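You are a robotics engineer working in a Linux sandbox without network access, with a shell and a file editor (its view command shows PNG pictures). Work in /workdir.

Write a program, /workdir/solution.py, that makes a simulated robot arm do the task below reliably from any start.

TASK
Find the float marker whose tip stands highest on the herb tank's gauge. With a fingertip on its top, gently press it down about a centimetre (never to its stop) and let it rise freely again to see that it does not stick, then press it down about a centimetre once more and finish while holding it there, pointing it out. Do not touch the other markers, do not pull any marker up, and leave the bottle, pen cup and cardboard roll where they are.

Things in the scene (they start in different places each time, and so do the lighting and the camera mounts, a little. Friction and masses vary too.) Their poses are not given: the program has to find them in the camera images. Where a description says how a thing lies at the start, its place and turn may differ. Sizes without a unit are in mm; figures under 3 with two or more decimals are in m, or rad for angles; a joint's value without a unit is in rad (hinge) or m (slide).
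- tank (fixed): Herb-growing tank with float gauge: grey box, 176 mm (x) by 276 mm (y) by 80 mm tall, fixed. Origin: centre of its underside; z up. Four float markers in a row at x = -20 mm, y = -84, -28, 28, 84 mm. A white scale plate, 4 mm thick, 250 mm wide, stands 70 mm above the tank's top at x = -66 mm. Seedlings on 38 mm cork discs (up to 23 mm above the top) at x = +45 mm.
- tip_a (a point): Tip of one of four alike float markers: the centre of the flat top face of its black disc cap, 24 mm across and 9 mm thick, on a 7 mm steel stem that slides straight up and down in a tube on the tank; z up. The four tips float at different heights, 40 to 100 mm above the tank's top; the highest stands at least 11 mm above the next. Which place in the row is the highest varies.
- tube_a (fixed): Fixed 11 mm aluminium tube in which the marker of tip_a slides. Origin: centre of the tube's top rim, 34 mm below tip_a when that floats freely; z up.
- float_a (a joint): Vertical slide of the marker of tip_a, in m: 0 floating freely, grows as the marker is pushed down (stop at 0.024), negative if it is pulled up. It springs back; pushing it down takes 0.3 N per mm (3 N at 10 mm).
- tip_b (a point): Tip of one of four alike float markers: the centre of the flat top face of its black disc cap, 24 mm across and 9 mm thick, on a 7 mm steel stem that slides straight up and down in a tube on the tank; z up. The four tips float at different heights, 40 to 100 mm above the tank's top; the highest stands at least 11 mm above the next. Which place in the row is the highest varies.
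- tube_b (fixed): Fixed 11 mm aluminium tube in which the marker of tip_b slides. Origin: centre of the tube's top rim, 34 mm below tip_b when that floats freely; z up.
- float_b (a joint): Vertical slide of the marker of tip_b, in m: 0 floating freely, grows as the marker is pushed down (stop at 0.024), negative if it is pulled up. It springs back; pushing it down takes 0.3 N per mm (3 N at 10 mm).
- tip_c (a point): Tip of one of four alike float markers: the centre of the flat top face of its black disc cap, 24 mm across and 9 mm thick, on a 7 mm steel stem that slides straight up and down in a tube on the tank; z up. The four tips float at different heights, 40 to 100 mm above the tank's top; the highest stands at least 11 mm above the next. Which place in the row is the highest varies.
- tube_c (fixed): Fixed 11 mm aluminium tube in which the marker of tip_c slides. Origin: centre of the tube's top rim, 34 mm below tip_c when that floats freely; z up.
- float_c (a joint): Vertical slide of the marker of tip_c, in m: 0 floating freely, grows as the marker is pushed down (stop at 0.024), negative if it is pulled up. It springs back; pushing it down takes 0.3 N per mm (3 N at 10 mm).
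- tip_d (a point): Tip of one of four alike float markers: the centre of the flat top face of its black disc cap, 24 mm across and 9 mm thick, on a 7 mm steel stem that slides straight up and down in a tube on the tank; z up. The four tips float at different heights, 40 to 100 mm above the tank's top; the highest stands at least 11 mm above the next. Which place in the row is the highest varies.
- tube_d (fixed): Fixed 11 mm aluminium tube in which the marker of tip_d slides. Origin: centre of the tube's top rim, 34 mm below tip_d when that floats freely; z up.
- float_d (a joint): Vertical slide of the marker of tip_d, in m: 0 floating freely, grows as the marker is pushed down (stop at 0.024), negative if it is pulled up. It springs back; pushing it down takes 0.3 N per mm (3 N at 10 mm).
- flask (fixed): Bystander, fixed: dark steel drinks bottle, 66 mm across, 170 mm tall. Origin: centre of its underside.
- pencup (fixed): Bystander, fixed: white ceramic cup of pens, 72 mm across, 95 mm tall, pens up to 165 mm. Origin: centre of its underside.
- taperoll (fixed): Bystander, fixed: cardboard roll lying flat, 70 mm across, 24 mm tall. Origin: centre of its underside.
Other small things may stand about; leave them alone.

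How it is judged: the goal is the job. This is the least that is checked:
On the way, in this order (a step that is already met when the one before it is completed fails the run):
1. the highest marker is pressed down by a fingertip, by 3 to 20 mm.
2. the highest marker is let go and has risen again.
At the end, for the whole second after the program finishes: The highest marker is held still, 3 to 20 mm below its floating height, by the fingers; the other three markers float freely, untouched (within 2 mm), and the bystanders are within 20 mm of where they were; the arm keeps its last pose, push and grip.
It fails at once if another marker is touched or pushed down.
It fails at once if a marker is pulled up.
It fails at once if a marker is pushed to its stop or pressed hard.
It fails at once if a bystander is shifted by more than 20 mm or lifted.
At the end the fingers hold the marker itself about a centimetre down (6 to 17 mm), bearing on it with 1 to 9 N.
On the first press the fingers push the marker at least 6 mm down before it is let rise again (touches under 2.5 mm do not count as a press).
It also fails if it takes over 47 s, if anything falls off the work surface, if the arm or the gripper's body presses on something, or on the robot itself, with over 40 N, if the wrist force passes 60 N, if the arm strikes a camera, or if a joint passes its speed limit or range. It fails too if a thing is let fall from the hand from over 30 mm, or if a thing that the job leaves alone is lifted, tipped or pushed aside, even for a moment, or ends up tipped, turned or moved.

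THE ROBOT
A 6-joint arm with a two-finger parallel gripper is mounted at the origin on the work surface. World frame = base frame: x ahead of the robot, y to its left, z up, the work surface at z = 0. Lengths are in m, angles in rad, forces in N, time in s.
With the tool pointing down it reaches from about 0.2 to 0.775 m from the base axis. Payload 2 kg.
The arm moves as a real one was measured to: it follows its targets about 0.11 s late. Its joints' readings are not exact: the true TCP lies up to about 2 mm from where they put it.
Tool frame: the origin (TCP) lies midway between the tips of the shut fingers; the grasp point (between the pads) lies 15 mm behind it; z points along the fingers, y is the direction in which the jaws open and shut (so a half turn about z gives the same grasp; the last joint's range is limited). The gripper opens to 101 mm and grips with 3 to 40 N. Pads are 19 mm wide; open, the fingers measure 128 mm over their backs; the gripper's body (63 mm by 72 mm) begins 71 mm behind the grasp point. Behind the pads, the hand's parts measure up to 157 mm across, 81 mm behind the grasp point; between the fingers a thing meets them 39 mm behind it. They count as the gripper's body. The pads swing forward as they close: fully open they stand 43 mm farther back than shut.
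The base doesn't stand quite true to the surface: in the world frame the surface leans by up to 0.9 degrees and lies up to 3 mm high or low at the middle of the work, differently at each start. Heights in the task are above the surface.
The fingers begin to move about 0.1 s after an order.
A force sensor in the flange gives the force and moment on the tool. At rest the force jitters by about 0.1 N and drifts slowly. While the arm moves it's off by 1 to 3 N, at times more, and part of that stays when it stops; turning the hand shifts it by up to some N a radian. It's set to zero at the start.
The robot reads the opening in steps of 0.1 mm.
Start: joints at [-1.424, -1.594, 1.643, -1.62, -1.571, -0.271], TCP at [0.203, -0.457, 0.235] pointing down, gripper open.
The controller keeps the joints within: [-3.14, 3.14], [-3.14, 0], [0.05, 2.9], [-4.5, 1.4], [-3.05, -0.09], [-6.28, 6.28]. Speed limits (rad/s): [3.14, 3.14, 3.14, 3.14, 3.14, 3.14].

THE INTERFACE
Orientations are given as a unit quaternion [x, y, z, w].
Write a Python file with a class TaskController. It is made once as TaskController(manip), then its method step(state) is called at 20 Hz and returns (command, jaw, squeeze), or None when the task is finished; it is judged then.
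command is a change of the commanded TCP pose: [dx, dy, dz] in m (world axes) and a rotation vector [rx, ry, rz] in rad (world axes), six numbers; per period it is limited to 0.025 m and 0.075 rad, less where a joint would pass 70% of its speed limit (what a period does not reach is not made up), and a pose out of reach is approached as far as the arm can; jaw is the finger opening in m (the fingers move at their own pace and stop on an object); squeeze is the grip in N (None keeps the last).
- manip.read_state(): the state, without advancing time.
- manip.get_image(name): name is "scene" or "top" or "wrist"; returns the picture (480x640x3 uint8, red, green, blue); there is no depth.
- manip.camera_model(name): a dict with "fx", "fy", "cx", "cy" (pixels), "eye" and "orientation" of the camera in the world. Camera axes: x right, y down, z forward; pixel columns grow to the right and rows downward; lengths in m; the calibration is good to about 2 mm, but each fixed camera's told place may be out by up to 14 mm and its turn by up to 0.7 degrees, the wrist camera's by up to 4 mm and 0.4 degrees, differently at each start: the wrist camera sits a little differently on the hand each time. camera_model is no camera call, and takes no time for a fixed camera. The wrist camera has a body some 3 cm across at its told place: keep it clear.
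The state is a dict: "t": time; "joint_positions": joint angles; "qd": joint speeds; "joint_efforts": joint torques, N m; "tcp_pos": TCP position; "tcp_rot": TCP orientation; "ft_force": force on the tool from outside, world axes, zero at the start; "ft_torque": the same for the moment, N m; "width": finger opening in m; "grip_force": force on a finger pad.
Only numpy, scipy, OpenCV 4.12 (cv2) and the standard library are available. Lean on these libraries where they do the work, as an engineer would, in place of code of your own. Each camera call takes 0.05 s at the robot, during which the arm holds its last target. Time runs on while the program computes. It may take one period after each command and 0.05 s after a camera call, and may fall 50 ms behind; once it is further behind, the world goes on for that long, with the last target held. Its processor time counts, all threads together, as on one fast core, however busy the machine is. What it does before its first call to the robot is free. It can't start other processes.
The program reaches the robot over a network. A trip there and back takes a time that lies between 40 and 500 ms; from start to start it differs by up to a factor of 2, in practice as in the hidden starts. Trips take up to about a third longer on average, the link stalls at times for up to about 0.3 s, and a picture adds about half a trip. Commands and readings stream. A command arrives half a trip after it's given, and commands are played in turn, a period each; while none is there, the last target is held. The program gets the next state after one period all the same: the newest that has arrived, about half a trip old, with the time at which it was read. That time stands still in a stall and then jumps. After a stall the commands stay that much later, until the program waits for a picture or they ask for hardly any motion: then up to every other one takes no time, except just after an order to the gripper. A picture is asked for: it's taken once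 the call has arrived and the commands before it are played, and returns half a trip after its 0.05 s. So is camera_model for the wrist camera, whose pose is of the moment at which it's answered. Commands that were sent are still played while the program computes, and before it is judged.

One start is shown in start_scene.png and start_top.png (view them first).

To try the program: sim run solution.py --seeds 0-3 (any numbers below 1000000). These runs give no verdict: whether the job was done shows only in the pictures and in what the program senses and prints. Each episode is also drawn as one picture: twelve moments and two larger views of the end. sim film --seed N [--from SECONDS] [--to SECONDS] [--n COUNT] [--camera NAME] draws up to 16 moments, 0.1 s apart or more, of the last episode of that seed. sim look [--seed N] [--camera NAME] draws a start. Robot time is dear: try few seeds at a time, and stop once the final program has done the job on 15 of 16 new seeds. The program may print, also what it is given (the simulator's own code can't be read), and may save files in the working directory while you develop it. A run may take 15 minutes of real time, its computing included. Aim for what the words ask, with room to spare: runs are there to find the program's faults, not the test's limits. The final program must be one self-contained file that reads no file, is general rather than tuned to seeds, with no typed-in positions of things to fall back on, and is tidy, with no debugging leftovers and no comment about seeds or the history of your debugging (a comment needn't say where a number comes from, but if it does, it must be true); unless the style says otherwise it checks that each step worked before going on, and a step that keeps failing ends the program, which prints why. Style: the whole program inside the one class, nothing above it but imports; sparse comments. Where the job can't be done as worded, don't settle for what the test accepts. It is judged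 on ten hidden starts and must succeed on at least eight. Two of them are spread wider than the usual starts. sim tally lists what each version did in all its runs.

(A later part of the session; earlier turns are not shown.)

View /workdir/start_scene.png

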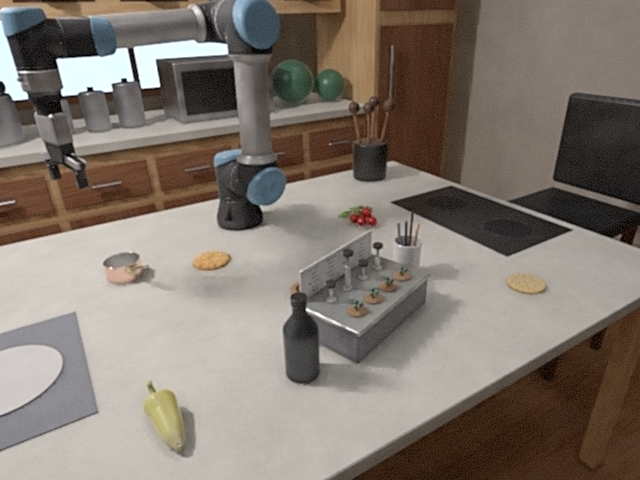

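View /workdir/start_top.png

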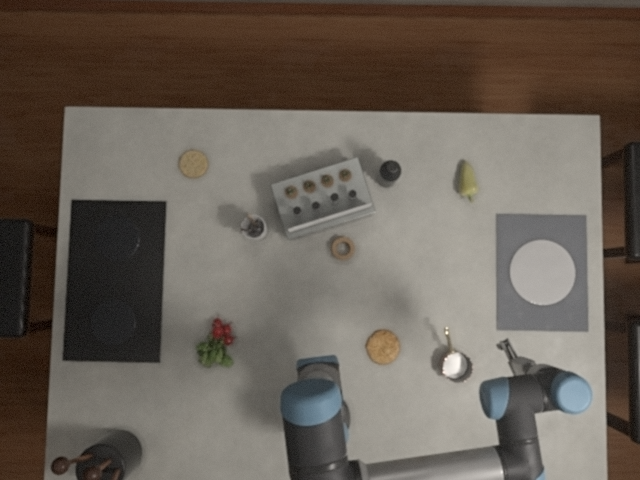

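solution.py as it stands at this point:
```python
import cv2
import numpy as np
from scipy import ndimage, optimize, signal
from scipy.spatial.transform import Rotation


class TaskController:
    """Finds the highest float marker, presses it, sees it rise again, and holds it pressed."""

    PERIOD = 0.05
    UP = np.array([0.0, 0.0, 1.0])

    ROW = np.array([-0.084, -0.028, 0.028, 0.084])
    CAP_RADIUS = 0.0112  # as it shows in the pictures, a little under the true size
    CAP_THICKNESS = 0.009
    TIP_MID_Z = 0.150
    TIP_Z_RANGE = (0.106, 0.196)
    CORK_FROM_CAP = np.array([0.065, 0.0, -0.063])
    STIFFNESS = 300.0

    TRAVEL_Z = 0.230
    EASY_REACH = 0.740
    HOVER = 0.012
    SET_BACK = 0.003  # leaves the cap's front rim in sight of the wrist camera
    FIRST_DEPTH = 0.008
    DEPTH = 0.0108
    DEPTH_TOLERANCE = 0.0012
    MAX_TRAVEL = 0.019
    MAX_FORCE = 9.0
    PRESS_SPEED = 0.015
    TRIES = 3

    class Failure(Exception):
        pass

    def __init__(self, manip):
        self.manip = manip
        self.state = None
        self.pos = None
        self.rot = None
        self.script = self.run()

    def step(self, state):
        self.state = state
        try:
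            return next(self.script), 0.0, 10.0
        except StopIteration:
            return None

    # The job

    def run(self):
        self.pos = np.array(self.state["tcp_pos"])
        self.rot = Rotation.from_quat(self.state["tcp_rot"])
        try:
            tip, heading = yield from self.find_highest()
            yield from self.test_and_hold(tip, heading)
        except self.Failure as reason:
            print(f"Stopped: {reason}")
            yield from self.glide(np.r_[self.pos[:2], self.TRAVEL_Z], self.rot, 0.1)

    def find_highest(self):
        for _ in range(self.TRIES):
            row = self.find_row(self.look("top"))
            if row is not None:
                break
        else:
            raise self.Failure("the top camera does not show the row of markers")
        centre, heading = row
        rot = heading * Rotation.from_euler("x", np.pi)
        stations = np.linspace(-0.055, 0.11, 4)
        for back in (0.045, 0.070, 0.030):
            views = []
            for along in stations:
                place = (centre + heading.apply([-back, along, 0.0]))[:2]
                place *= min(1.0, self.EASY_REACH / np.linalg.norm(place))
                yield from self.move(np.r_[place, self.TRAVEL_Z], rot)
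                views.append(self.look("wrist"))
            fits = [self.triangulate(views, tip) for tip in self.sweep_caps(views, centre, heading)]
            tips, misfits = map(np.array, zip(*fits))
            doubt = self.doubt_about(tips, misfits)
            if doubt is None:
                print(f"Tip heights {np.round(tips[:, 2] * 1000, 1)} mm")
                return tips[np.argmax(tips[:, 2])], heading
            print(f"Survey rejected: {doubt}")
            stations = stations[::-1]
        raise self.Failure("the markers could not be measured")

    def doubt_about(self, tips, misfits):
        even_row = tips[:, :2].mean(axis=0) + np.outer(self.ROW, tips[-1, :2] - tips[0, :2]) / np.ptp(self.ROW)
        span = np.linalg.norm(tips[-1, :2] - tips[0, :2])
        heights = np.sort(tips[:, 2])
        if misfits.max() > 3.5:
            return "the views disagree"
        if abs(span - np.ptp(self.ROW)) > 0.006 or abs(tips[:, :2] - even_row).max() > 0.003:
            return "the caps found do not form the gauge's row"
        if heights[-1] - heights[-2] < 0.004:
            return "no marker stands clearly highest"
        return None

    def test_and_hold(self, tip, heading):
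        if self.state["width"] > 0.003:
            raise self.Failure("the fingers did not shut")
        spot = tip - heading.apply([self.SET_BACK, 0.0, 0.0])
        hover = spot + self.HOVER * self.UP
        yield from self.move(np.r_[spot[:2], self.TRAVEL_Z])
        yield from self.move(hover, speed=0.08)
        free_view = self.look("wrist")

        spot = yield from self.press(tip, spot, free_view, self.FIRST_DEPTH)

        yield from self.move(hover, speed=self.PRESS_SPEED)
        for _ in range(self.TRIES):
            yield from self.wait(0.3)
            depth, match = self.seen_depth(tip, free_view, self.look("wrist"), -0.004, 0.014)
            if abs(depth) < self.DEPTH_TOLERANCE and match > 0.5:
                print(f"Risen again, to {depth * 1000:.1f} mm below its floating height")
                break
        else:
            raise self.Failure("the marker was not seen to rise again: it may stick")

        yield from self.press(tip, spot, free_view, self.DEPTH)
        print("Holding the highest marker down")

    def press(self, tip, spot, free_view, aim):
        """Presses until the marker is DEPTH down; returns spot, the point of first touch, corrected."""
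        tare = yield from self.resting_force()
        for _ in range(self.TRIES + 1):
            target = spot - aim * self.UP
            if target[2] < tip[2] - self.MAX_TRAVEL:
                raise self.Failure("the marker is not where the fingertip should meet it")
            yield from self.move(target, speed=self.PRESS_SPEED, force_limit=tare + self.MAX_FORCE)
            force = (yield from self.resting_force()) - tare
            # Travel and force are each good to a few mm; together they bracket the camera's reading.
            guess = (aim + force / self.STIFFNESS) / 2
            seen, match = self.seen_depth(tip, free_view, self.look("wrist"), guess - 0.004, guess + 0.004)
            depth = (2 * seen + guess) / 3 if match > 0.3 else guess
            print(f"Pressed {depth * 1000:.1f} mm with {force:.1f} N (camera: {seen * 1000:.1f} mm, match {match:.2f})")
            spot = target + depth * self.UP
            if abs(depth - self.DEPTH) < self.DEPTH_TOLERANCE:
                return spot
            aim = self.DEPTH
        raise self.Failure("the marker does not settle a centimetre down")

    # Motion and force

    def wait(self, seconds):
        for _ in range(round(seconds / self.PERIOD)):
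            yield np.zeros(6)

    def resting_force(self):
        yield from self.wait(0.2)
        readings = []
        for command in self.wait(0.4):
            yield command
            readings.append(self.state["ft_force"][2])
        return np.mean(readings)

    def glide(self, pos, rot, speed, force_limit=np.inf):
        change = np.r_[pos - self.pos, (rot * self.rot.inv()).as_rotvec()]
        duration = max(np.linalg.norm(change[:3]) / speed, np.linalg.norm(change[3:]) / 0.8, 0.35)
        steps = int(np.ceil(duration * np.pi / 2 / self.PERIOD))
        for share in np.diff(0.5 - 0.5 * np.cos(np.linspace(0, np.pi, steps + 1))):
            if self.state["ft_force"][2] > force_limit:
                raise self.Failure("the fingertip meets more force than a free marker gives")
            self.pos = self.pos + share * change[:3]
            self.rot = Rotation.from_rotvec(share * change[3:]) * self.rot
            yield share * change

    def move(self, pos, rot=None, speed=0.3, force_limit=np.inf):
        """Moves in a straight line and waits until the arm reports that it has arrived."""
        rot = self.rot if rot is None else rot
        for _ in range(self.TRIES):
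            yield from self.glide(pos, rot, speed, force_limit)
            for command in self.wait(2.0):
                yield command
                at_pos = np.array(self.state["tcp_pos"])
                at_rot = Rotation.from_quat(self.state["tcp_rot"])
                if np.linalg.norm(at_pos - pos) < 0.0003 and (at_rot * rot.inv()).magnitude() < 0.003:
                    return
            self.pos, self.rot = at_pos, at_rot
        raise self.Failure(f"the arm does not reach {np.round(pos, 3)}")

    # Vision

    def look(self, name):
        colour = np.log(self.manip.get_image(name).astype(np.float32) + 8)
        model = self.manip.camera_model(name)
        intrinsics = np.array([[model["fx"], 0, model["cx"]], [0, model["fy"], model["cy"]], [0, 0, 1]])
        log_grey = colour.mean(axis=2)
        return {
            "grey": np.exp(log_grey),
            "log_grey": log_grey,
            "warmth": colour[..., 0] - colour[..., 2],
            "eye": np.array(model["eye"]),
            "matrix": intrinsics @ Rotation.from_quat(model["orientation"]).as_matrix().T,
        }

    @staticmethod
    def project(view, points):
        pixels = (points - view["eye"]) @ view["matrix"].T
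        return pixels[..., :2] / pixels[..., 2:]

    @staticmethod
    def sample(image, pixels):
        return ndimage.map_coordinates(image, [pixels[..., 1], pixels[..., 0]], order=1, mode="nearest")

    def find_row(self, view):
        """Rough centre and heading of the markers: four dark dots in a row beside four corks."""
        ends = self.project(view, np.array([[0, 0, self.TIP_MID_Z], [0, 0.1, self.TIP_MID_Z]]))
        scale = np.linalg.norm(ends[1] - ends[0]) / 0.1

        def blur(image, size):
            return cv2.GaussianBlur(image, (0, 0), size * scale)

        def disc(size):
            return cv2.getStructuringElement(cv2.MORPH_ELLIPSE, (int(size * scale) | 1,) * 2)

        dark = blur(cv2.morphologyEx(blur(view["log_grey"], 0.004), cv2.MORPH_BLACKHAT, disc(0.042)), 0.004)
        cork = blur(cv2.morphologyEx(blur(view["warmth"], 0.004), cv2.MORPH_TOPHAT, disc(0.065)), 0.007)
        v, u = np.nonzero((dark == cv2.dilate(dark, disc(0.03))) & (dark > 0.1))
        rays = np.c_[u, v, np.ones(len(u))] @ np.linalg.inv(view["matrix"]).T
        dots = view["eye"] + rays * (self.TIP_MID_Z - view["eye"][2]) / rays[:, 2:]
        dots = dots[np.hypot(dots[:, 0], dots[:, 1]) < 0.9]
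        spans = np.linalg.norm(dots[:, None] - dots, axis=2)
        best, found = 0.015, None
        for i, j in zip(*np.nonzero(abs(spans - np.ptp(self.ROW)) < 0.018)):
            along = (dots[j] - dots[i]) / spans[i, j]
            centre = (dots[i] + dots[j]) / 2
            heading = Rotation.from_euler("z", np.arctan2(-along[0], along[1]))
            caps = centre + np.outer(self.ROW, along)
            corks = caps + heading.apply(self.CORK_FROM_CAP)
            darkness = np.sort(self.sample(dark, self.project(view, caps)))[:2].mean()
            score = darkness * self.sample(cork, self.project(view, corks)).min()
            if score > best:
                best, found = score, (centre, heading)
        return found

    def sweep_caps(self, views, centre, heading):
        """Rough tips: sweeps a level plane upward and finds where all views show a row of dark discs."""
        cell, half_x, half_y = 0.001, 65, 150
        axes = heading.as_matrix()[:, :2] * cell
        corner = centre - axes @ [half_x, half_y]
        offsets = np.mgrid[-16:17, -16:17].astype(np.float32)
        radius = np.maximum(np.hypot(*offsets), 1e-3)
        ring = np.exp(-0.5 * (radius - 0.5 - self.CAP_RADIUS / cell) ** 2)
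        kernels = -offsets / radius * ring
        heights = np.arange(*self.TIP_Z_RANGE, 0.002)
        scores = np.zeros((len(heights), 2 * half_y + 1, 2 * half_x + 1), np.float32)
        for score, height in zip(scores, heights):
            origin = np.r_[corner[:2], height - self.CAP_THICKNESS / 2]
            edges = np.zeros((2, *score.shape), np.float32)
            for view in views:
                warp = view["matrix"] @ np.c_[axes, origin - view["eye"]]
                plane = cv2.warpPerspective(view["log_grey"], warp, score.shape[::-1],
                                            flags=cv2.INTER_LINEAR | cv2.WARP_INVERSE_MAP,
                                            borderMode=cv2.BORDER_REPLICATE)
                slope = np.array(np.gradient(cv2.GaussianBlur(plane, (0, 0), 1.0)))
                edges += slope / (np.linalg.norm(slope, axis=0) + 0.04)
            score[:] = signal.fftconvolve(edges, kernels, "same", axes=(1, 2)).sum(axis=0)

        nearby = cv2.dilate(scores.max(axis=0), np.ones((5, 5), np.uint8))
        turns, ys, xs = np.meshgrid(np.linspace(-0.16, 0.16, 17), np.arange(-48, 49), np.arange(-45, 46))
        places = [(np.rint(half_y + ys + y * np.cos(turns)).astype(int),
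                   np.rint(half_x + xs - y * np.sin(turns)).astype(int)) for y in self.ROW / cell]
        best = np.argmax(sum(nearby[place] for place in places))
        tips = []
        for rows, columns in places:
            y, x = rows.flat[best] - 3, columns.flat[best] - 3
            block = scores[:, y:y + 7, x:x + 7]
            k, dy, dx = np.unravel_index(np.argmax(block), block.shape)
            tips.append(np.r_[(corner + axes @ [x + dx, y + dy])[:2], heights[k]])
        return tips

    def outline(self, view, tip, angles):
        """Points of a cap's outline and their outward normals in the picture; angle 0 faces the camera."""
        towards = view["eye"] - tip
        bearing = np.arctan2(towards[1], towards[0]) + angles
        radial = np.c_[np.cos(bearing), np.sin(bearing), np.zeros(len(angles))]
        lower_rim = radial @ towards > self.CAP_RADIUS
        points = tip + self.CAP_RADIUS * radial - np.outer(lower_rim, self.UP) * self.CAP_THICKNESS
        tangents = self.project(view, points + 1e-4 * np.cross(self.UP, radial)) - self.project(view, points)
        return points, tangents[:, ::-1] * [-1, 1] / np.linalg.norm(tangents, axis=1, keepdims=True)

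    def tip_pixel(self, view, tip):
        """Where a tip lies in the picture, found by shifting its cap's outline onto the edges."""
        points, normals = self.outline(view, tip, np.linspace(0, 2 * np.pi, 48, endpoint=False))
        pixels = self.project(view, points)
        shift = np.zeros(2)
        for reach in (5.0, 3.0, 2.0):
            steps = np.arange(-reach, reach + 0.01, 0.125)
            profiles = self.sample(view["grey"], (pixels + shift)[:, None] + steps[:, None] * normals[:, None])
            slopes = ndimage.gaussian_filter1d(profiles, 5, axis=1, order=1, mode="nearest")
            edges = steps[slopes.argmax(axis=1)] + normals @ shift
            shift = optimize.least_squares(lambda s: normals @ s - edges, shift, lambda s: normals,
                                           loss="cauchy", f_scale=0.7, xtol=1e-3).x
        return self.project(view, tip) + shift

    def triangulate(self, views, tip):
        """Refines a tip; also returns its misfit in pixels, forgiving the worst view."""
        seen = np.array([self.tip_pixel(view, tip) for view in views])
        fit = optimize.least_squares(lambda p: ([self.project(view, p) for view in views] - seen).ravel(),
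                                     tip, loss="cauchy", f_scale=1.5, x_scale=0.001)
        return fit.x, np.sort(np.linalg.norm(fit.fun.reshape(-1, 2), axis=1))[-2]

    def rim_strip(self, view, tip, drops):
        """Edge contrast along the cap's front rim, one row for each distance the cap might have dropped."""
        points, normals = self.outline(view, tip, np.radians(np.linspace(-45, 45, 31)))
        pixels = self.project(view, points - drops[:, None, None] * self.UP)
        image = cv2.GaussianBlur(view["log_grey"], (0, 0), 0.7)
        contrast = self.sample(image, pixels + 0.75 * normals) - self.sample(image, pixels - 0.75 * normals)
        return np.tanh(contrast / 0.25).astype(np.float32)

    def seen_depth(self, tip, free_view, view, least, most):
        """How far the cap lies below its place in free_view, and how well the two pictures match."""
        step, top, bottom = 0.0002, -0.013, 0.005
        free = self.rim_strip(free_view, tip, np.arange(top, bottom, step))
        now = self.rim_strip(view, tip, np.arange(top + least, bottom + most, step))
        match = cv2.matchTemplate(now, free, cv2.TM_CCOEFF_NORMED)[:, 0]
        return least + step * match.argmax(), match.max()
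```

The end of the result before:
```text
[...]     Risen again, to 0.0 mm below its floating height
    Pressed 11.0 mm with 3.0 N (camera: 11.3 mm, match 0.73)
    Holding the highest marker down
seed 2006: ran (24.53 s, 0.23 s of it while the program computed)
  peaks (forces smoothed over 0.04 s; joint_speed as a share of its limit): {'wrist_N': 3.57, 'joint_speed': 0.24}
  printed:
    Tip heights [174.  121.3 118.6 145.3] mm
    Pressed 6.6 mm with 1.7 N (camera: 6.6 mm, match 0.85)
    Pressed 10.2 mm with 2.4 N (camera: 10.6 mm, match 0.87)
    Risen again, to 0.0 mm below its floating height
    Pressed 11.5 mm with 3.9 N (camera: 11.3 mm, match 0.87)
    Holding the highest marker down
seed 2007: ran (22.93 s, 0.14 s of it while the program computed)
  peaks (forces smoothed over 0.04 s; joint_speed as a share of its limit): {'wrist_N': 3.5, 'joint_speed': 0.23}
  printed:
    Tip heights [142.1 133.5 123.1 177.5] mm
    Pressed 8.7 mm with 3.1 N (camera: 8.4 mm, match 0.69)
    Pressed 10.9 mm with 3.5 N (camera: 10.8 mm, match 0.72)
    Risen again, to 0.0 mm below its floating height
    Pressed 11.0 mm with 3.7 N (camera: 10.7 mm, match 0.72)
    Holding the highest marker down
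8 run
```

```bash
cd /workdir; sim run solution.py --seeds 2008-2015 | grep -v drawn; sim tally; cp $(ls -t pics/film_*_2005.png | head -1) pics/b.png;  python3 - <<'E'
import cv2,glob,numpy as np
ims=[cv2.resize(cv2.imread(sorted(glob.glob('pics/film_*_%d.png'%s))[-1])[760:1010,0:560],None,fx=.75,fy=.75,interpolation=cv2.INTER_AREA) for s in range(2000,2016)]
cv2.imwrite('pics/a.png',np.vstack([np.hstack(ims[i:i+4]) for i in range(0,16,4)]))
E
```

View /workdir/pics/a.png

View /workdir/pics/b.png

```text
seed 2008: ran (23.4 s, 0.35 s of it while the program computed)
  peaks (forces smoothed over 0.04 s; joint_speed as a share of its limit): {'wrist_N': 3.76, 'joint_speed': 0.22}
  printed:
    Tip heights [130.9 131.2 164.6 143.9] mm
    Pressed 6.0 mm with 1.9 N (camera: 5.4 mm, match 0.74)
    Pressed 10.3 mm with 3.3 N (camera: 10.1 mm, match 0.81)
    Risen again, to 0.2 mm below its floating height
    Pressed 11.2 mm with 4.2 N (camera: 10.6 mm, match 0.77)
    Holding the highest marker down
seed 2009: ran (22.92 s, 0.24 s of it while the program computed)
  peaks (forces smoothed over 0.04 s; joint_speed as a share of its limit): {'wrist_N': 3.91, 'joint_speed': 0.22}
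  printed:
    Tip heights [172.4 131.  133.9 141.7] mm
    Pressed 6.6 mm with 1.7 N (camera: 6.4 mm, match 0.73)
    Pressed 10.4 mm with 2.9 N (camera: 10.4 mm, match 0.83)
    Risen again, to 0.0 mm below its floating height
    Pressed 11.6 mm with 4.6 N (camera: 10.9 mm, match 0.82)
    Holding the highest marker down
seed 2010: ran (23.52 s, 0.17 s of it while the program computed)
  peaks (forces smoothed over 0.04 s; joint_speed as a share of its limit): {'wrist_N': 3.48, 'joint_speed': 0.23}
  printed:
    Tip heights [138.1 118.4 161.6 131.7] mm
    Pressed 6.2 mm with 1.4 N (camera: 6.1 mm, match 0.61)
    Pressed 11.0 mm with 3.0 N (camera: 11.2 mm, match 0.75)
    Risen again, to 0.0 mm below its floating height
    Pressed 11.3 mm with 3.8 N (camera: 11.1 mm, match 0.74)
    Holding the highest marker down
seed 2011: ran (21.95 s, 0.27 s of it while the program computed)
  peaks (forces smoothed over 0.04 s; joint_speed as a share of its limit): {'wrist_N': 3.57, 'joint_speed': 0.22}
  printed:
    Tip heights [130.4 119.1 175.9 140.9] mm
    Pressed 8.9 mm with 3.3 N (camera: 8.6 mm, match 0.66)
    Pressed 10.9 mm with 3.7 N (camera: 10.6 mm, match 0.71)
    Risen again, to 0.0 mm below its floating height
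    Pressed 10.5 mm with 3.2 N (camera: 10.4 mm, match 0.70)
    Holding the highest marker down
seed 2012: ran (23.66 s, 0.14 s of it while the program computed)
  peaks (forces smoothed over 0.04 s; joint_speed as a share of its limit): {'wrist_N': 3.58, 'joint_speed': 0.22}
  printed:
    Tip heights [147.9 170.5 130.6 128.6] mm
    Pressed 4.9 mm with 0.9 N (camera: 4.7 mm, match 0.90)
    Pressed 10.4 mm with 3.1 N (camera: 10.3 mm, match 0.83)
    Risen again, to 0.0 mm below its floating height
    Pressed 11.5 mm with 4.4 N (camera: 10.8 mm, match 0.86)
    Holding the highest marker down
seed 2013: ran (22.84 s, 0.21 s of it while the program computed)
  peaks (forces smoothed over 0.04 s; joint_speed as a share of its limit): {'wrist_N': 3.95, 'joint_speed': 0.19}
  printed:
    Tip heights [144.7 168.  131.2 130.5] mm
    Pressed 8.3 mm with 2.8 N (camera: 8.2 mm, match 0.54)
    Pressed 11.0 mm with 3.6 N (camera: 10.8 mm, match 0.57)
    Risen again, to 0.0 mm below its floating height
    Pressed 10.6 mm with 3.0 N (camera: 10.7 mm, match 0.58)
    Holding the highest marker down
seed 2014: ran (21.13 s, 0.16 s of it while the program computed)
  peaks (forces smoothed over 0.04 s; joint_speed as a share of its limit): {'wrist_N': 3.7, 'joint_speed': 0.23}
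  printed:
    Tip heights [123.4 157.9 144.6 130. ] mm
    Pressed 10.2 mm with 3.1 N (camera: 10.7 mm, match 0.84)
    Risen again, to -0.2 mm below its floating height
    Pressed 11.1 mm with 3.3 N (camera: 11.2 mm, match 0.85)
    Holding the highest marker down
seed 2015: ran (24.01 s, 0.22 s of it while the program computed)
  peaks (forces smoothed over 0.04 s; joint_speed as a share of its limit): {'wrist_N': 3.63, 'joint_speed': 0.17}
  printed:
    Tip heights [129.  133.4 148.1 159.2] mm
    Pressed 5.4 mm with 1.7 N (camera: 4.7 mm, match 0.84)
    Pressed 10.4 mm with 3.2 N (camera: 10.2 mm, match 0.80)
    Risen again, to 0.0 mm below its floating height
    Pressed 10.8 mm with 3.3 N (camera: 10.7 mm, match 0.84)
    Holding the highest marker down
8 run
version 1, probe.py: 6 runs, on seeds 0-5; peak wrist force 0 N, highest fall 0 mm, largest shift of a thing to be left alone 0 mm
version 2, probe.py: 3 runs, on seeds 0-2; peak wrist force 1 N, highest fall 0 mm, largest shift of a thing to be left alone 0 mm
version 3, dbg.py: 3 runs, on seeds 3-5; peak wrist force 4 N, highest fall 0 mm, largest shift of a thing to be left alone 0 mm
version 4, solution.py: 6 runs, on seeds 121-126; peak wrist force 4 N, highest fall 0 mm, largest shift of a thing to be left alone 0 mm
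version 5, solution.py: 16 runs, on seeds 1000-1015; peak wrist force 4 N, highest fall 0 mm, largest shift of a thing to be left alone 0 mm
version 6, dbg.py: 4 runs, on seeds 123,1001,1004,1014; peak wrist force 4 N, highest fall 0 mm, largest shift of a thing to be left alone 0 mm
version 7, solution.py as it stands: 17 runs, on seeds 1014,2000-2015; peak wrist force 4 N, highest fall 0 mm, largest shift of a thing to be left alone 0 mm
```

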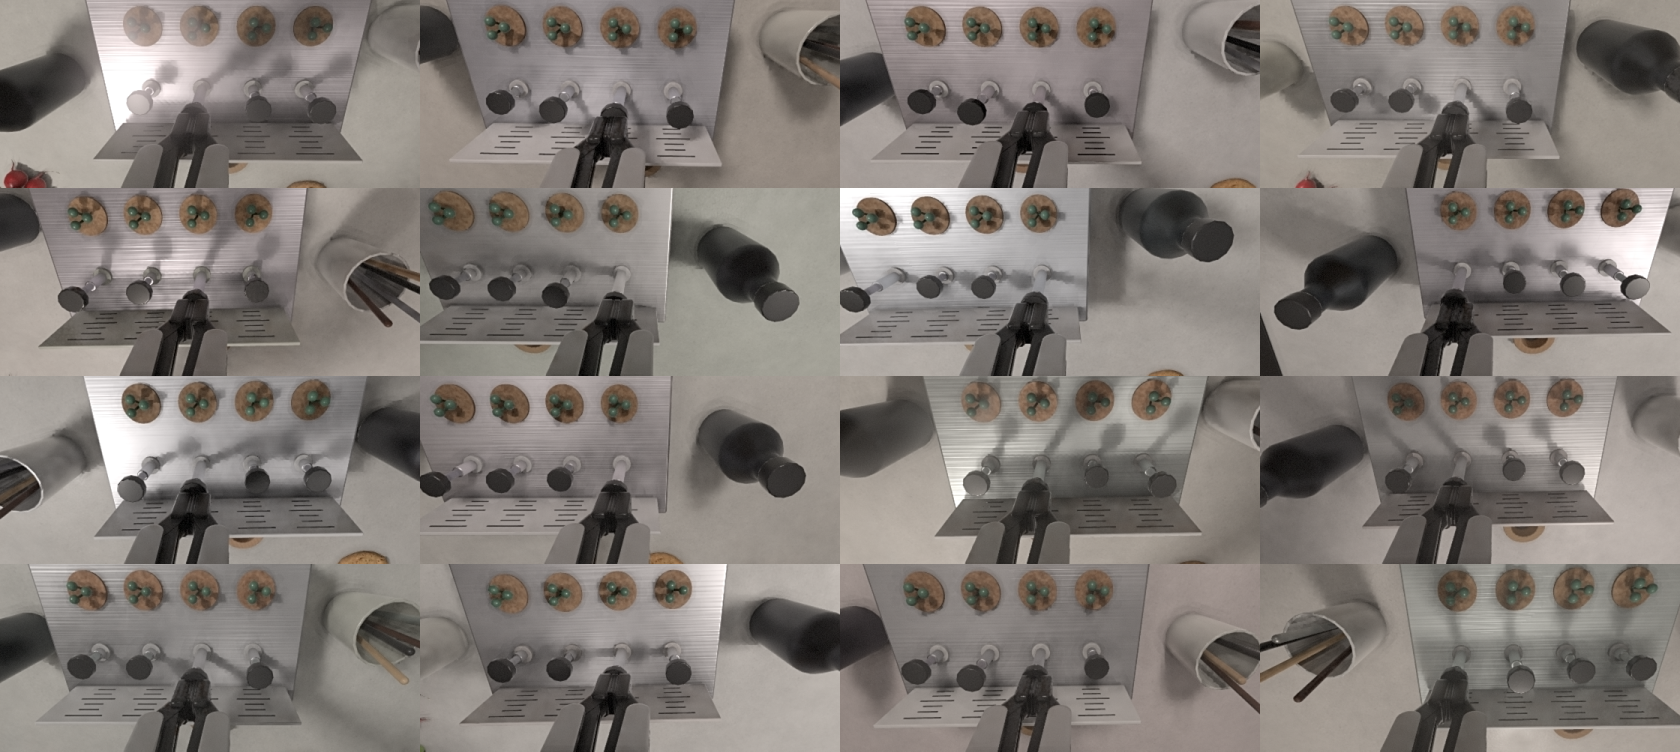

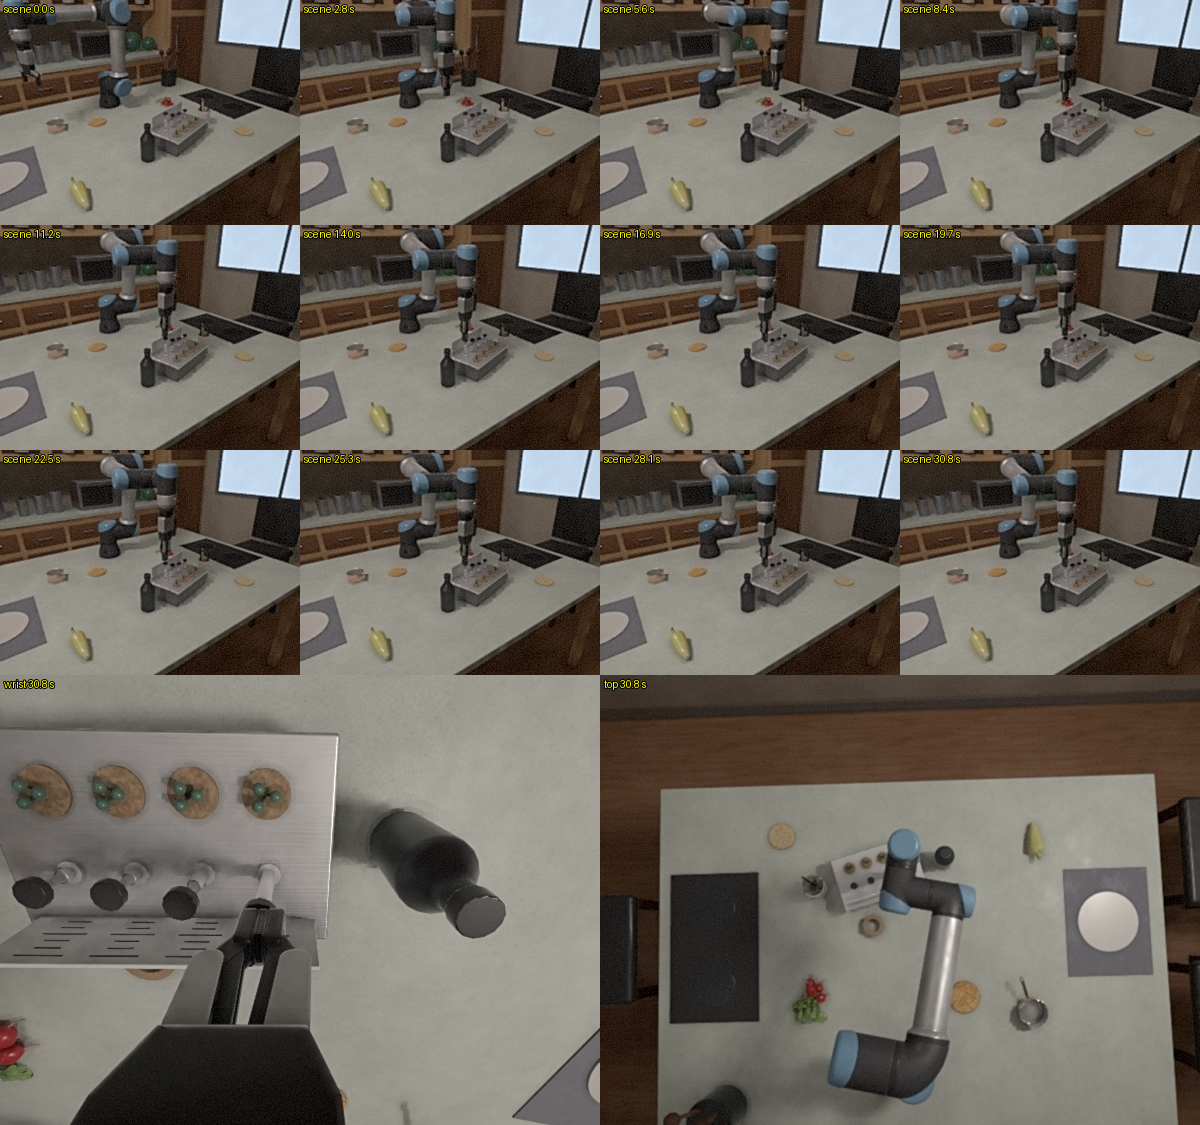

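```bash
cd /workdir; cat solution.py dbg_tail.py > dbg.py; sim run dbg.py --seeds 2005 | head -1; python3 - <<'E'
import pickle,glob,os,itertools,numpy as np
d=pickle.load(open(max(glob.glob('d/r_*.pkl'),key=os.path.getmtime),'rb'));L=d['log'][:-1]
P=L[0][0]['tcp_pos']+np.cumsum([c[:3] for _,c in L],0);i=0
for mv,g in itertools.groupby(L,lambda x:bool(np.any(x[1]))):
    g=list(g);i+=len(g);print('move' if mv else 'wait',len(g),g[0][0]['t'],g[-1][0]['t'],np.round((g[-1][0]['tcp_pos']-P[i-1])*1e3,2))
T=np.array([s['t'] for s,_ in L]);print(np.round(np.diff(T)[np.diff(T)>.15],2))
E
```

```text
seed 2005: ran (30.83 s, 0.23 s of it while the program computed)
move 65 0.0 3.3167 [-4.88 -6.36  0.02]
wait 4 3.3667 3.5167 [-0.34 -0.46 -0.04]
move 11 3.5667 4.2833 [ 5.880e+00 -1.844e+01 -1.000e-02]
wait 5 4.3417 4.5417 [ 0.15 -0.38  0.06]
move 11 4.5833 5.2917 [ 5.890e+00 -1.844e+01 -1.000e-02]
wait 5 5.35 5.5417 [ 0.16 -0.46  0.04]
move 11 5.6 6.3 [ 5.890e+00 -1.845e+01 -1.000e-02]
wait 5 6.3583 6.55 [ 0.15 -0.47  0.03]
move 22 6.6 8.1 [-9.13 17.26 -0.08]
wait 5 8.15 8.3417 [-0.26  0.38 -0.14]
move 19 8.4 9.2917 [-0.03  0.01  6.16]
wait 16 9.3417 10.3 [ 0.01 -0.01 -0.  ]
move 42 10.3583 12.4 [0.07 0.04 0.78]
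wait 14 12.4583 13.1083 [0.08 0.04 0.2 ]
move 11 13.1583 13.875 [0.1  0.06 1.37]
wait 40 13.9167 15.875 [0.11 0.07 0.28]
move 11 15.925 16.425 [0.2  0.11 0.41]
wait 13 16.4667 17.075 [0.19 0.11 0.34]
move 50 17.125 19.7833 [ 0.   -0.   -0.48]
wait 40 19.8417 21.7833 [ 0.   -0.   -0.01]
move 11 21.8333 22.3333 [-0.04 -0.02 -0.11]
wait 19 22.3833 23.5083 [ 0.   -0.   -0.01]
move 50 23.55 26.0 [0.11 0.06 0.97]
wait 40 26.05 28.0083 [0.12 0.06 0.29]
move 11 28.05 28.5583 [0.2  0.08 0.44]
wait 13 28.6 29.2 [0.18 0.07 0.33]
[0.17 0.27 0.26 0.25 0.49 0.26 0.26 0.27 0.26 0.17]
```

```bash
cd /workdir; python3 - <<'E'
s=open('solution.py').read()
s=s.replace('''                if np.linalg.norm(at_pos - pos) < 0.0003 and (at_rot * rot.inv()).magnitude() < 0.003:
''','''                near = np.linalg.norm(at_pos - pos) < 0.001 and (at_rot * rot.inv()).magnitude() < 0.006
                if near and np.abs(self.state["qd"]).max() < 0.015:
''').replace("waits until the arm reports that it has arrived","waits until the arm reports that it rests there")
open('solution.py','w').write(s)
E
sim run solution.py --seeds 2005 | grep -v drawn; sim run solution.py --seeds 3000-3007 | grep -v drawn
```

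```text
seed 2005: ran (23.09 s, 0.23 s of it while the program computed)
  peaks (forces smoothed over 0.04 s; joint_speed as a share of its limit): {'wrist_N': 3.26, 'joint_speed': 0.22}
  printed:
    Tip heights [171.6 143.1 130.3 128.5] mm
    Pressed 7.4 mm with 1.9 N (camera: 7.4 mm, match 0.71)
    Pressed 10.6 mm with 2.6 N (camera: 11.0 mm, match 0.71)
    Risen again, to 0.0 mm below its floating height
    Pressed 11.2 mm with 3.5 N (camera: 11.2 mm, match 0.73)
    Holding the highest marker down
1 run
seed 3000: ran (20.52 s, 0.15 s of it while the program computed)
  peaks (forces smoothed over 0.04 s; joint_speed as a share of its limit): {'wrist_N': 3.34, 'joint_speed': 0.21}
  printed:
    Tip heights [142.  130.3 130.1 157.7] mm
    Pressed 9.8 mm with 3.2 N (camera: 10.1 mm, match 0.90)
    Risen again, to 0.0 mm below its floating height
    Pressed 11.3 mm with 3.7 N (camera: 11.2 mm, match 0.90)
    Holding the highest marker down
seed 3001: ran (22.21 s, 0.14 s of it while the program computed)
  peaks (forces smoothed over 0.04 s; joint_speed as a share of its limit): {'wrist_N': 3.58, 'joint_speed': 0.22}
  printed:
    Tip heights [133.1 136.5 148.1 183.7] mm
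    Pressed 5.3 mm with 1.7 N (camera: 4.5 mm, match 0.92)
    Pressed 10.3 mm with 3.3 N (camera: 10.1 mm, match 0.89)
    Risen again, to 0.0 mm below its floating height
    Pressed 11.0 mm with 3.9 N (camera: 10.6 mm, match 0.89)
    Holding the highest marker down
seed 3002: ran (23.3 s, 0.36 s of it while the program computed)
  peaks (forces smoothed over 0.04 s; joint_speed as a share of its limit): {'wrist_N': 3.36, 'joint_speed': 0.21}
  printed:
    Tip heights [123.  166.3 134.9 149. ] mm
    Pressed 6.2 mm with 1.5 N (camera: 6.0 mm, match 0.51)
    Pressed 11.0 mm with 3.3 N (camera: 11.0 mm, match 0.53)
    Risen again, to 0.0 mm below its floating height
    Pressed 10.9 mm with 3.5 N (camera: 10.7 mm, match 0.48)
    Holding the highest marker down
seed 3003: ran (24.27 s, 0.14 s of it while the program computed)
  peaks (forces smoothed over 0.04 s; joint_speed as a share of its limit): {'wrist_N': 3.83, 'joint_speed': 0.3}
  printed:
    Tip heights [119.8 130.9 146.9 174.5] mm
    Pressed 6.2 mm with 1.6 N (camera: 6.0 mm, match 0.84)
    Pressed 10.1 mm with 2.4 N (camera: 10.5 mm, match 0.81)
    Risen again, to 0.0 mm below its floating height
    Pressed 11.8 mm with 4.3 N (camera: 11.4 mm, match 0.82)
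    Holding the highest marker down
seed 3004: ran (24.42 s, 0.33 s of it while the program computed)
  peaks (forces smoothed over 0.04 s; joint_speed as a share of its limit): {'wrist_N': 3.33, 'joint_speed': 0.26}
  printed:
    Tip heights [169.6 149.  129.1 137.7] mm
    Pressed 6.9 mm with 1.2 N (camera: 7.4 mm, match 0.51)
    Pressed 11.0 mm with 2.7 N (camera: 11.5 mm, match 0.65)
    Risen again, to 0.0 mm below its floating height
    Pressed 11.5 mm with 3.7 N (camera: 11.4 mm, match 0.61)
    Holding the highest marker down
seed 3005: ran (24.49 s, 0.3 s of it while the program computed)
  peaks (forces smoothed over 0.04 s; joint_speed as a share of its limit): {'wrist_N': 3.77, 'joint_speed': 0.23}
  printed:
    Tip heights [131.2 152.1 140.9 181.1] mm
    Pressed 5.6 mm with 1.1 N (camera: 5.5 mm, match 0.84)
    Pressed 10.1 mm with 2.8 N (camera: 10.1 mm, match 0.82)
    Risen again, to 0.0 mm below its floating height
    Pressed 10.9 mm with 3.4 N (camera: 10.8 mm, match 0.81)
    Holding the highest marker down
seed 3006: ran (23.13 s, 0.35 s of it while the program computed)
  peaks (forces smoothed over 0.04 s; joint_speed as a share of its limit): {'wrist_N': 3.28, 'joint_speed': 0.21}
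  printed:
    Tip heights [132.1 149.2 121.6 171.9] mm
    Pressed 7.7 mm with 2.2 N (camera: 7.7 mm, match 0.76)
    Pressed 10.8 mm with 3.5 N (camera: 10.6 mm, match 0.76)
    Risen again, to 0.0 mm below its floating height
    Pressed 10.8 mm with 3.5 N (camera: 10.6 mm, match 0.76)
    Holding the highest marker down
seed 3007: ran (23.7 s, 0.25 s of it while the program computed)
  peaks (forces smoothed over 0.04 s; joint_speed as a share of its limit): {'wrist_N': 3.5, 'joint_speed': 0.25}
  printed:
    Tip heights [162.4 144.8 129.4 129.5] mm
    Pressed 6.0 mm with 1.4 N (camera: 5.9 mm, match 0.74)
    Pressed 11.0 mm with 2.9 N (camera: 11.3 mm, match 0.71)
    Risen again, to 0.0 mm below its floating height
    Pressed 11.4 mm with 3.9 N (camera: 11.2 mm, match 0.69)
    Holding the highest marker down
8 run
```

```bash
cd /workdir; sim run solution.py --seeds 3008-3015 | grep -v drawn; sim tally | tail -3; python3 - <<'E'
import cv2,glob,numpy as np
ims=[cv2.resize(cv2.imread(sorted(glob.glob('pics/film_*_%d.png'%s))[-1])[760:1010,0:560],None,fx=.75,fy=.75,interpolation=cv2.INTER_AREA) for s in range(3000,3016)]
cv2.imwrite('pics/a.png',np.vstack([np.hstack(ims[i:i+4]) for i in range(0,16,4)]))
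E
rm -rf probe.py top.py v.py o?.py off.py dbg*.py looks.txt d __pycache__; sed -n 1,185p solution.py
```

View /workdir/pics/a.png

```text
seed 3008: ran (23.1 s, 0.21 s of it while the program computed)
  peaks (forces smoothed over 0.04 s; joint_speed as a share of its limit): {'wrist_N': 3.5, 'joint_speed': 0.22}
  printed:
    Tip heights [128.7 170.5 141.9 130. ] mm
    Pressed 6.2 mm with 2.4 N (camera: 5.3 mm, match 0.71)
    Pressed 10.6 mm with 3.3 N (camera: 10.4 mm, match 0.61)
    Risen again, to 0.0 mm below its floating height
    Pressed 10.8 mm with 3.5 N (camera: 10.6 mm, match 0.63)
    Holding the highest marker down
seed 3009: ran (23.2 s, 0.25 s of it while the program computed)
  peaks (forces smoothed over 0.04 s; joint_speed as a share of its limit): {'wrist_N': 3.69, 'joint_speed': 0.23}
  printed:
    Tip heights [176.5 146.3 126.9 122.4] mm
    Pressed 7.6 mm with 2.2 N (camera: 7.5 mm, match 0.80)
    Pressed 10.8 mm with 3.1 N (camera: 10.8 mm, match 0.83)
    Risen again, to 0.0 mm below its floating height
    Pressed 11.0 mm with 3.8 N (camera: 10.6 mm, match 0.83)
    Holding the highest marker down
seed 3010: ran (22.64 s, 0.26 s of it while the program computed)
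  peaks (forces smoothed over 0.04 s; joint_speed as a share of its limit): {'wrist_N': 3.33, 'joint_speed': 0.19}
  printed:
    Tip heights [176.2 128.4 150.3 126.2] mm
    Pressed 6.7 mm with 1.9 N (camera: 6.4 mm, match 0.70)
    Pressed 10.7 mm with 3.3 N (camera: 10.6 mm, match 0.78)
    Risen again, to 0.0 mm below its floating height
    Pressed 11.0 mm with 3.8 N (camera: 10.7 mm, match 0.78)
    Holding the highest marker down
seed 3011: ran (22.86 s, 0.25 s of it while the program computed)
  peaks (forces smoothed over 0.04 s; joint_speed as a share of its limit): {'wrist_N': 3.31, 'joint_speed': 0.22}
  printed:
    Tip heights [133.  147.  175.5 125.6] mm
    Pressed 6.8 mm with 1.6 N (camera: 6.9 mm, match 0.45)
    Pressed 11.3 mm with 2.6 N (camera: 12.0 mm, match 0.47)
    Risen again, to 0.0 mm below its floating height
    Pressed 11.4 mm with 3.6 N (camera: 11.4 mm, match 0.45)
    Holding the highest marker down
seed 3012: ran (22.73 s, 0.34 s of it while the program computed)
  peaks (forces smoothed over 0.04 s; joint_speed as a share of its limit): {'wrist_N': 3.77, 'joint_speed': 0.21}
  printed:
    Tip heights [125.2 130.8 149.  181. ] mm
    Pressed 4.9 mm with 1.4 N (camera: 4.2 mm, match 0.86)
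    Pressed 10.3 mm with 3.2 N (camera: 10.1 mm, match 0.86)
    Risen again, to 0.0 mm below its floating height
    Pressed 11.0 mm with 3.7 N (camera: 10.6 mm, match 0.86)
    Holding the highest marker down
seed 3013: ran (21.85 s, 0.19 s of it while the program computed)
  peaks (forces smoothed over 0.04 s; joint_speed as a share of its limit): {'wrist_N': 4.02, 'joint_speed': 0.21}
  printed:
    Tip heights [123.8 163.8 125.6 140.6] mm
    Pressed 9.3 mm with 3.0 N (camera: 9.4 mm, match 0.79)
    Pressed 10.8 mm with 3.3 N (camera: 10.8 mm, match 0.83)
    Risen again, to 0.0 mm below its floating height
    Pressed 11.0 mm with 3.6 N (camera: 10.8 mm, match 0.83)
    Holding the highest marker down
seed 3014: ran (25.16 s, 0.23 s of it while the program computed)
  peaks (forces smoothed over 0.04 s; joint_speed as a share of its limit): {'wrist_N': 3.82, 'joint_speed': 0.22}
  printed:
    Tip heights [163.1 137.9 142.2 126.3] mm
    Pressed 5.1 mm with 1.2 N (camera: 4.7 mm, match 0.54)
    Pressed 11.2 mm with 3.1 N (camera: 11.4 mm, match 0.69)
    Risen again, to 0.0 mm below its floating height
    Pressed 11.1 mm with 3.3 N (camera: 11.2 mm, match 0.69)
    Holding the highest marker down
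seed 3015: ran (23.15 s, 0.23 s of it while the program computed)
  peaks (forces smoothed over 0.04 s; joint_speed as a share of its limit): {'wrist_N': 3.56, 'joint_speed': 0.22}
  printed:
    Tip heights [143.9 124.5 127.7 167.7] mm
    Pressed 4.9 mm with 0.8 N (camera: 4.7 mm, match 0.88)
    Pressed 10.8 mm with 3.4 N (camera: 10.7 mm, match 0.89)
    Risen again, to 0.0 mm below its floating height
    Pressed 10.7 mm with 3.4 N (camera: 10.5 mm, match 0.88)
    Holding the highest marker down
8 run
version 7, solution.py: 17 runs, on seeds 1014,2000-2015; peak wrist force 4 N, highest fall 0 mm, largest shift of a thing to be left alone 0 mm
version 8, dbg.py: 1 runs, on seeds 2005; peak wrist force 3 N, highest fall 0 mm, largest shift of a thing to be left alone 0 mm
version 9, solution.py as it stands: 17 runs, on seeds 2005,3000-3015; peak wrist force 4 N, highest fall 0 mm, largest shift of a thing to be left alone 0 mm
import cv2
import numpy as np
from scipy import ndimage, optimize, signal
from scipy.spatial.transform import Rotation


class TaskController:
    """Finds the highest float marker, presses it, sees it rise again, and holds it pressed."""

    PERIOD = 0.05
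    UP = np.array([0.0, 0.0, 1.0])

    ROW = np.array([-0.084, -0.028, 0.028, 0.084])
    CAP_RADIUS = 0.0112  # as it shows in the pictures, a little under the true size
    CAP_THICKNESS = 0.009
    TIP_MID_Z = 0.150
    TIP_Z_RANGE = (0.106, 0.196)
    CORK_FROM_CAP = np.array([0.065, 0.0, -0.063])
    STIFFNESS = 300.0

    TRAVEL_Z = 0.230
    EASY_REACH = 0.740
    HOVER = 0.012
    SET_BACK = 0.003  # leaves the cap's front rim in sight of the wrist camera
    FIRST_DEPTH = 0.008
    DEPTH = 0.0108
    DEPTH_TOLERANCE = 0.0012
    MAX_TRAVEL = 0.019
    MAX_FORCE = 9.0
    PRESS_SPEED = 0.015
    TRIES = 3

    class Failure(Exception):
        pass

    def __init__(self, manip):
        self.manip = manip
        self.state = None
        self.pos = None
        self.rot = None
        self.script = self.run()

    def step(self, state):
        self.state = state
        try:
            return next(self.script), 0.0, 10.0
        except StopIteration:
            return None

    # The job

    def run(self):
        self.pos = np.array(self.state["tcp_pos"])
        self.rot = Rotation.from_quat(self.state["tcp_rot"])
        try:
            tip, heading = yield from self.find_highest()
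            yield from self.test_and_hold(tip, heading)
        except self.Failure as reason:
            print(f"Stopped: {reason}")
            yield from self.glide(np.r_[self.pos[:2], self.TRAVEL_Z], self.rot, 0.1)

    def find_highest(self):
        for _ in range(self.TRIES):
            row = self.find_row(self.look("top"))
            if row is not None:
                break
        else:
            raise self.Failure("the top camera does not show the row of markers")
        centre, heading = row
        rot = heading * Rotation.from_euler("x", np.pi)
        stations = np.linspace(-0.055, 0.11, 4)
        for back in (0.045, 0.070, 0.030):
            views = []
            for along in stations:
                place = (centre + heading.apply([-back, along, 0.0]))[:2]
                place *= min(1.0, self.EASY_REACH / np.linalg.norm(place))
                yield from self.move(np.r_[place, self.TRAVEL_Z], rot)
                views.append(self.look("wrist"))
            fits = [self.triangulate(views, tip) for tip in self.sweep_caps(views, centre, heading)]
            tips, misfits = map(np.array, zip(*fits))
            doubt = self.doubt_about(tips, misfits)
            if doubt is None:
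                print(f"Tip heights {np.round(tips[:, 2] * 1000, 1)} mm")
                return tips[np.argmax(tips[:, 2])], heading
            print(f"Survey rejected: {doubt}")
            stations = stations[::-1]
        raise self.Failure("the markers could not be measured")

    def doubt_about(self, tips, misfits):
        even_row = tips[:, :2].mean(axis=0) + np.outer(self.ROW, tips[-1, :2] - tips[0, :2]) / np.ptp(self.ROW)
        span = np.linalg.norm(tips[-1, :2] - tips[0, :2])
        heights = np.sort(tips[:, 2])
        if misfits.max() > 3.5:
            return "the views disagree"
        if abs(span - np.ptp(self.ROW)) > 0.006 or abs(tips[:, :2] - even_row).max() > 0.003:
            return "the caps found do not form the gauge's row"
        if heights[-1] - heights[-2] < 0.004:
            return "no marker stands clearly highest"
        return None

    def test_and_hold(self, tip, heading):
        if self.state["width"] > 0.003:
            raise self.Failure("the fingers did not shut")
        spot = tip - heading.apply([self.SET_BACK, 0.0, 0.0])
        hover = spot + self.HOVER * self.UP
        yield from self.move(np.r_[spot[:2], self.TRAVEL_Z])
        yield from self.move(hover, speed=0.08)
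        free_view = self.look("wrist")

        spot = yield from self.press(tip, spot, free_view, self.FIRST_DEPTH)

        yield from self.move(hover, speed=self.PRESS_SPEED)
        for _ in range(self.TRIES):
            yield from self.wait(0.3)
            depth, match = self.seen_depth(tip, free_view, self.look("wrist"), -0.004, 0.014)
            if abs(depth) < self.DEPTH_TOLERANCE and match > 0.5:
                print(f"Risen again, to {depth * 1000:.1f} mm below its floating height")
                break
        else:
            raise self.Failure("the marker was not seen to rise again: it may stick")

        yield from self.press(tip, spot, free_view, self.DEPTH)
        print("Holding the highest marker down")

    def press(self, tip, spot, free_view, aim):
        """Presses until the marker is DEPTH down; returns spot, the point of first touch, corrected."""
        tare = yield from self.resting_force()
        for _ in range(self.TRIES + 1):
            target = spot - aim * self.UP
            if target[2] < tip[2] - self.MAX_TRAVEL:
                raise self.Failure("the marker is not where the fingertip should meet it")
            yield from self.move(target, speed=self.PRESS_SPEED, force_limit=tare + self.MAX_FORCE)
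            force = (yield from self.resting_force()) - tare
            # Travel and force are each good to a few mm; together they bracket the camera's reading.
            guess = (aim + force / self.STIFFNESS) / 2
            seen, match = self.seen_depth(tip, free_view, self.look("wrist"), guess - 0.004, guess + 0.004)
            depth = (2 * seen + guess) / 3 if match > 0.3 else guess
            print(f"Pressed {depth * 1000:.1f} mm with {force:.1f} N (camera: {seen * 1000:.1f} mm, match {match:.2f})")
            spot = target + depth * self.UP
            if abs(depth - self.DEPTH) < self.DEPTH_TOLERANCE:
                return spot
            aim = self.DEPTH
        raise self.Failure("the marker does not settle a centimetre down")

    # Motion and force

    def wait(self, seconds):
        for _ in range(round(seconds / self.PERIOD)):
            yield np.zeros(6)

    def resting_force(self):
        yield from self.wait(0.2)
        readings = []
        for command in self.wait(0.4):
            yield command
            readings.append(self.state["ft_force"][2])
        return np.mean(readings)

    def glide(self, pos, rot, speed, force_limit=np.inf):
        change = np.r_[pos - self.pos, (rot * self.rot.inv()).as_rotvec()]
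        duration = max(np.linalg.norm(change[:3]) / speed, np.linalg.norm(change[3:]) / 0.8, 0.35)
        steps = int(np.ceil(duration * np.pi / 2 / self.PERIOD))
        for share in np.diff(0.5 - 0.5 * np.cos(np.linspace(0, np.pi, steps + 1))):
            if self.state["ft_force"][2] > force_limit:
                raise self.Failure("the fingertip meets more force than a free marker gives")
            self.pos = self.pos + share * change[:3]
            self.rot = Rotation.from_rotvec(share * change[3:]) * self.rot
            yield share * change

    def move(self, pos, rot=None, speed=0.3, force_limit=np.inf):
        """Moves in a straight line and waits until the arm reports that it rests there."""
        rot = self.rot if rot is None else rot
        for _ in range(self.TRIES):
            yield from self.glide(pos, rot, speed, force_limit)
            for command in self.wait(2.0):
                yield command
                at_pos = np.array(self.state["tcp_pos"])
                at_rot = Rotation.from_quat(self.state["tcp_rot"])
                near = np.linalg.norm(at_pos - pos) < 0.001 and (at_rot * rot.inv()).magnitude() < 0.006
                if near and np.abs(self.state["qd"]).max() < 0.015:
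                    return
            self.pos, self.rot = at_pos, at_rot
        raise self.Failure(f"the arm does not reach {np.round(pos, 3)}")

    # Vision
```

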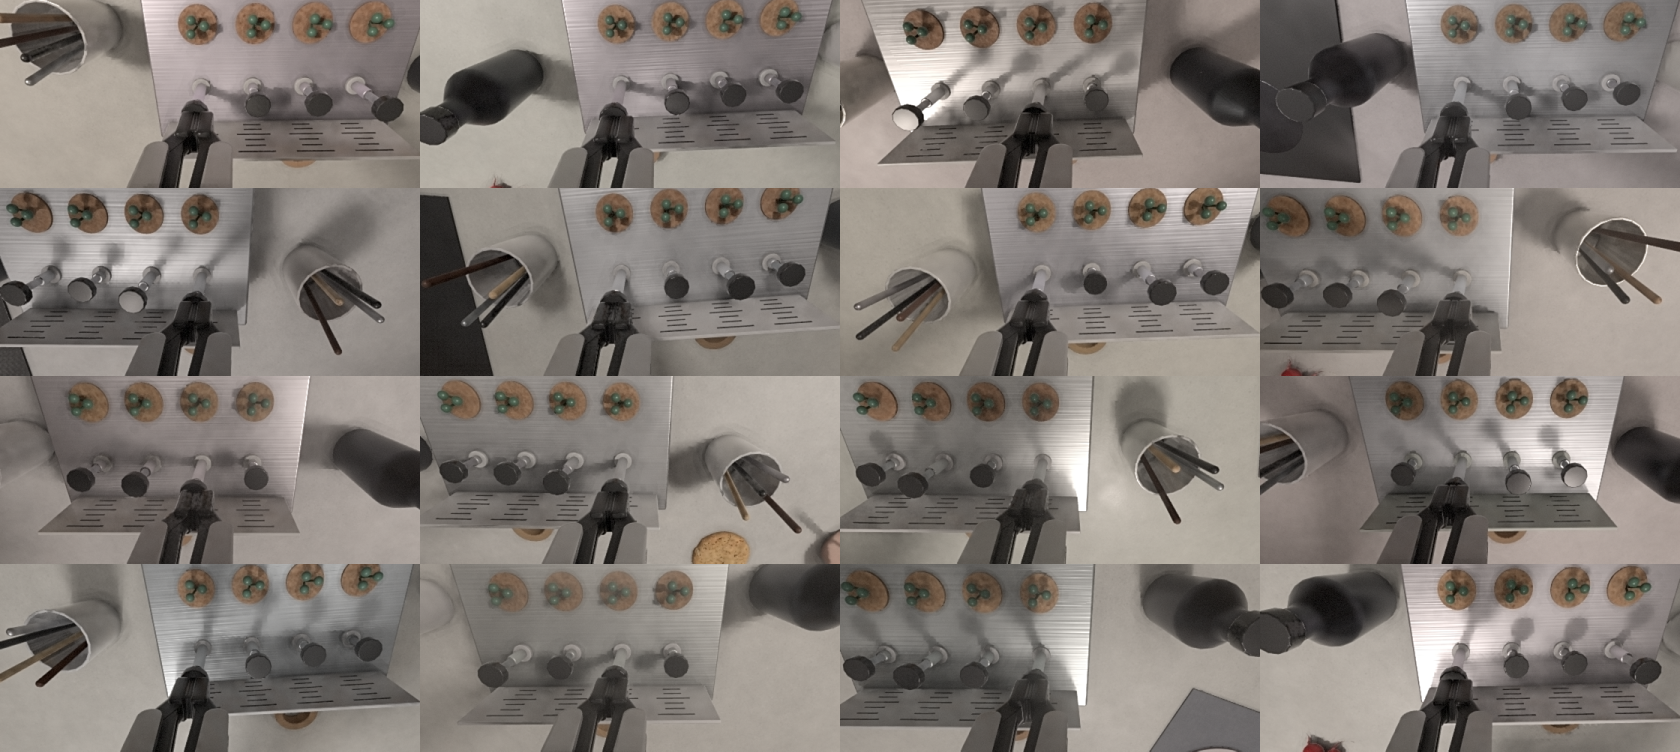

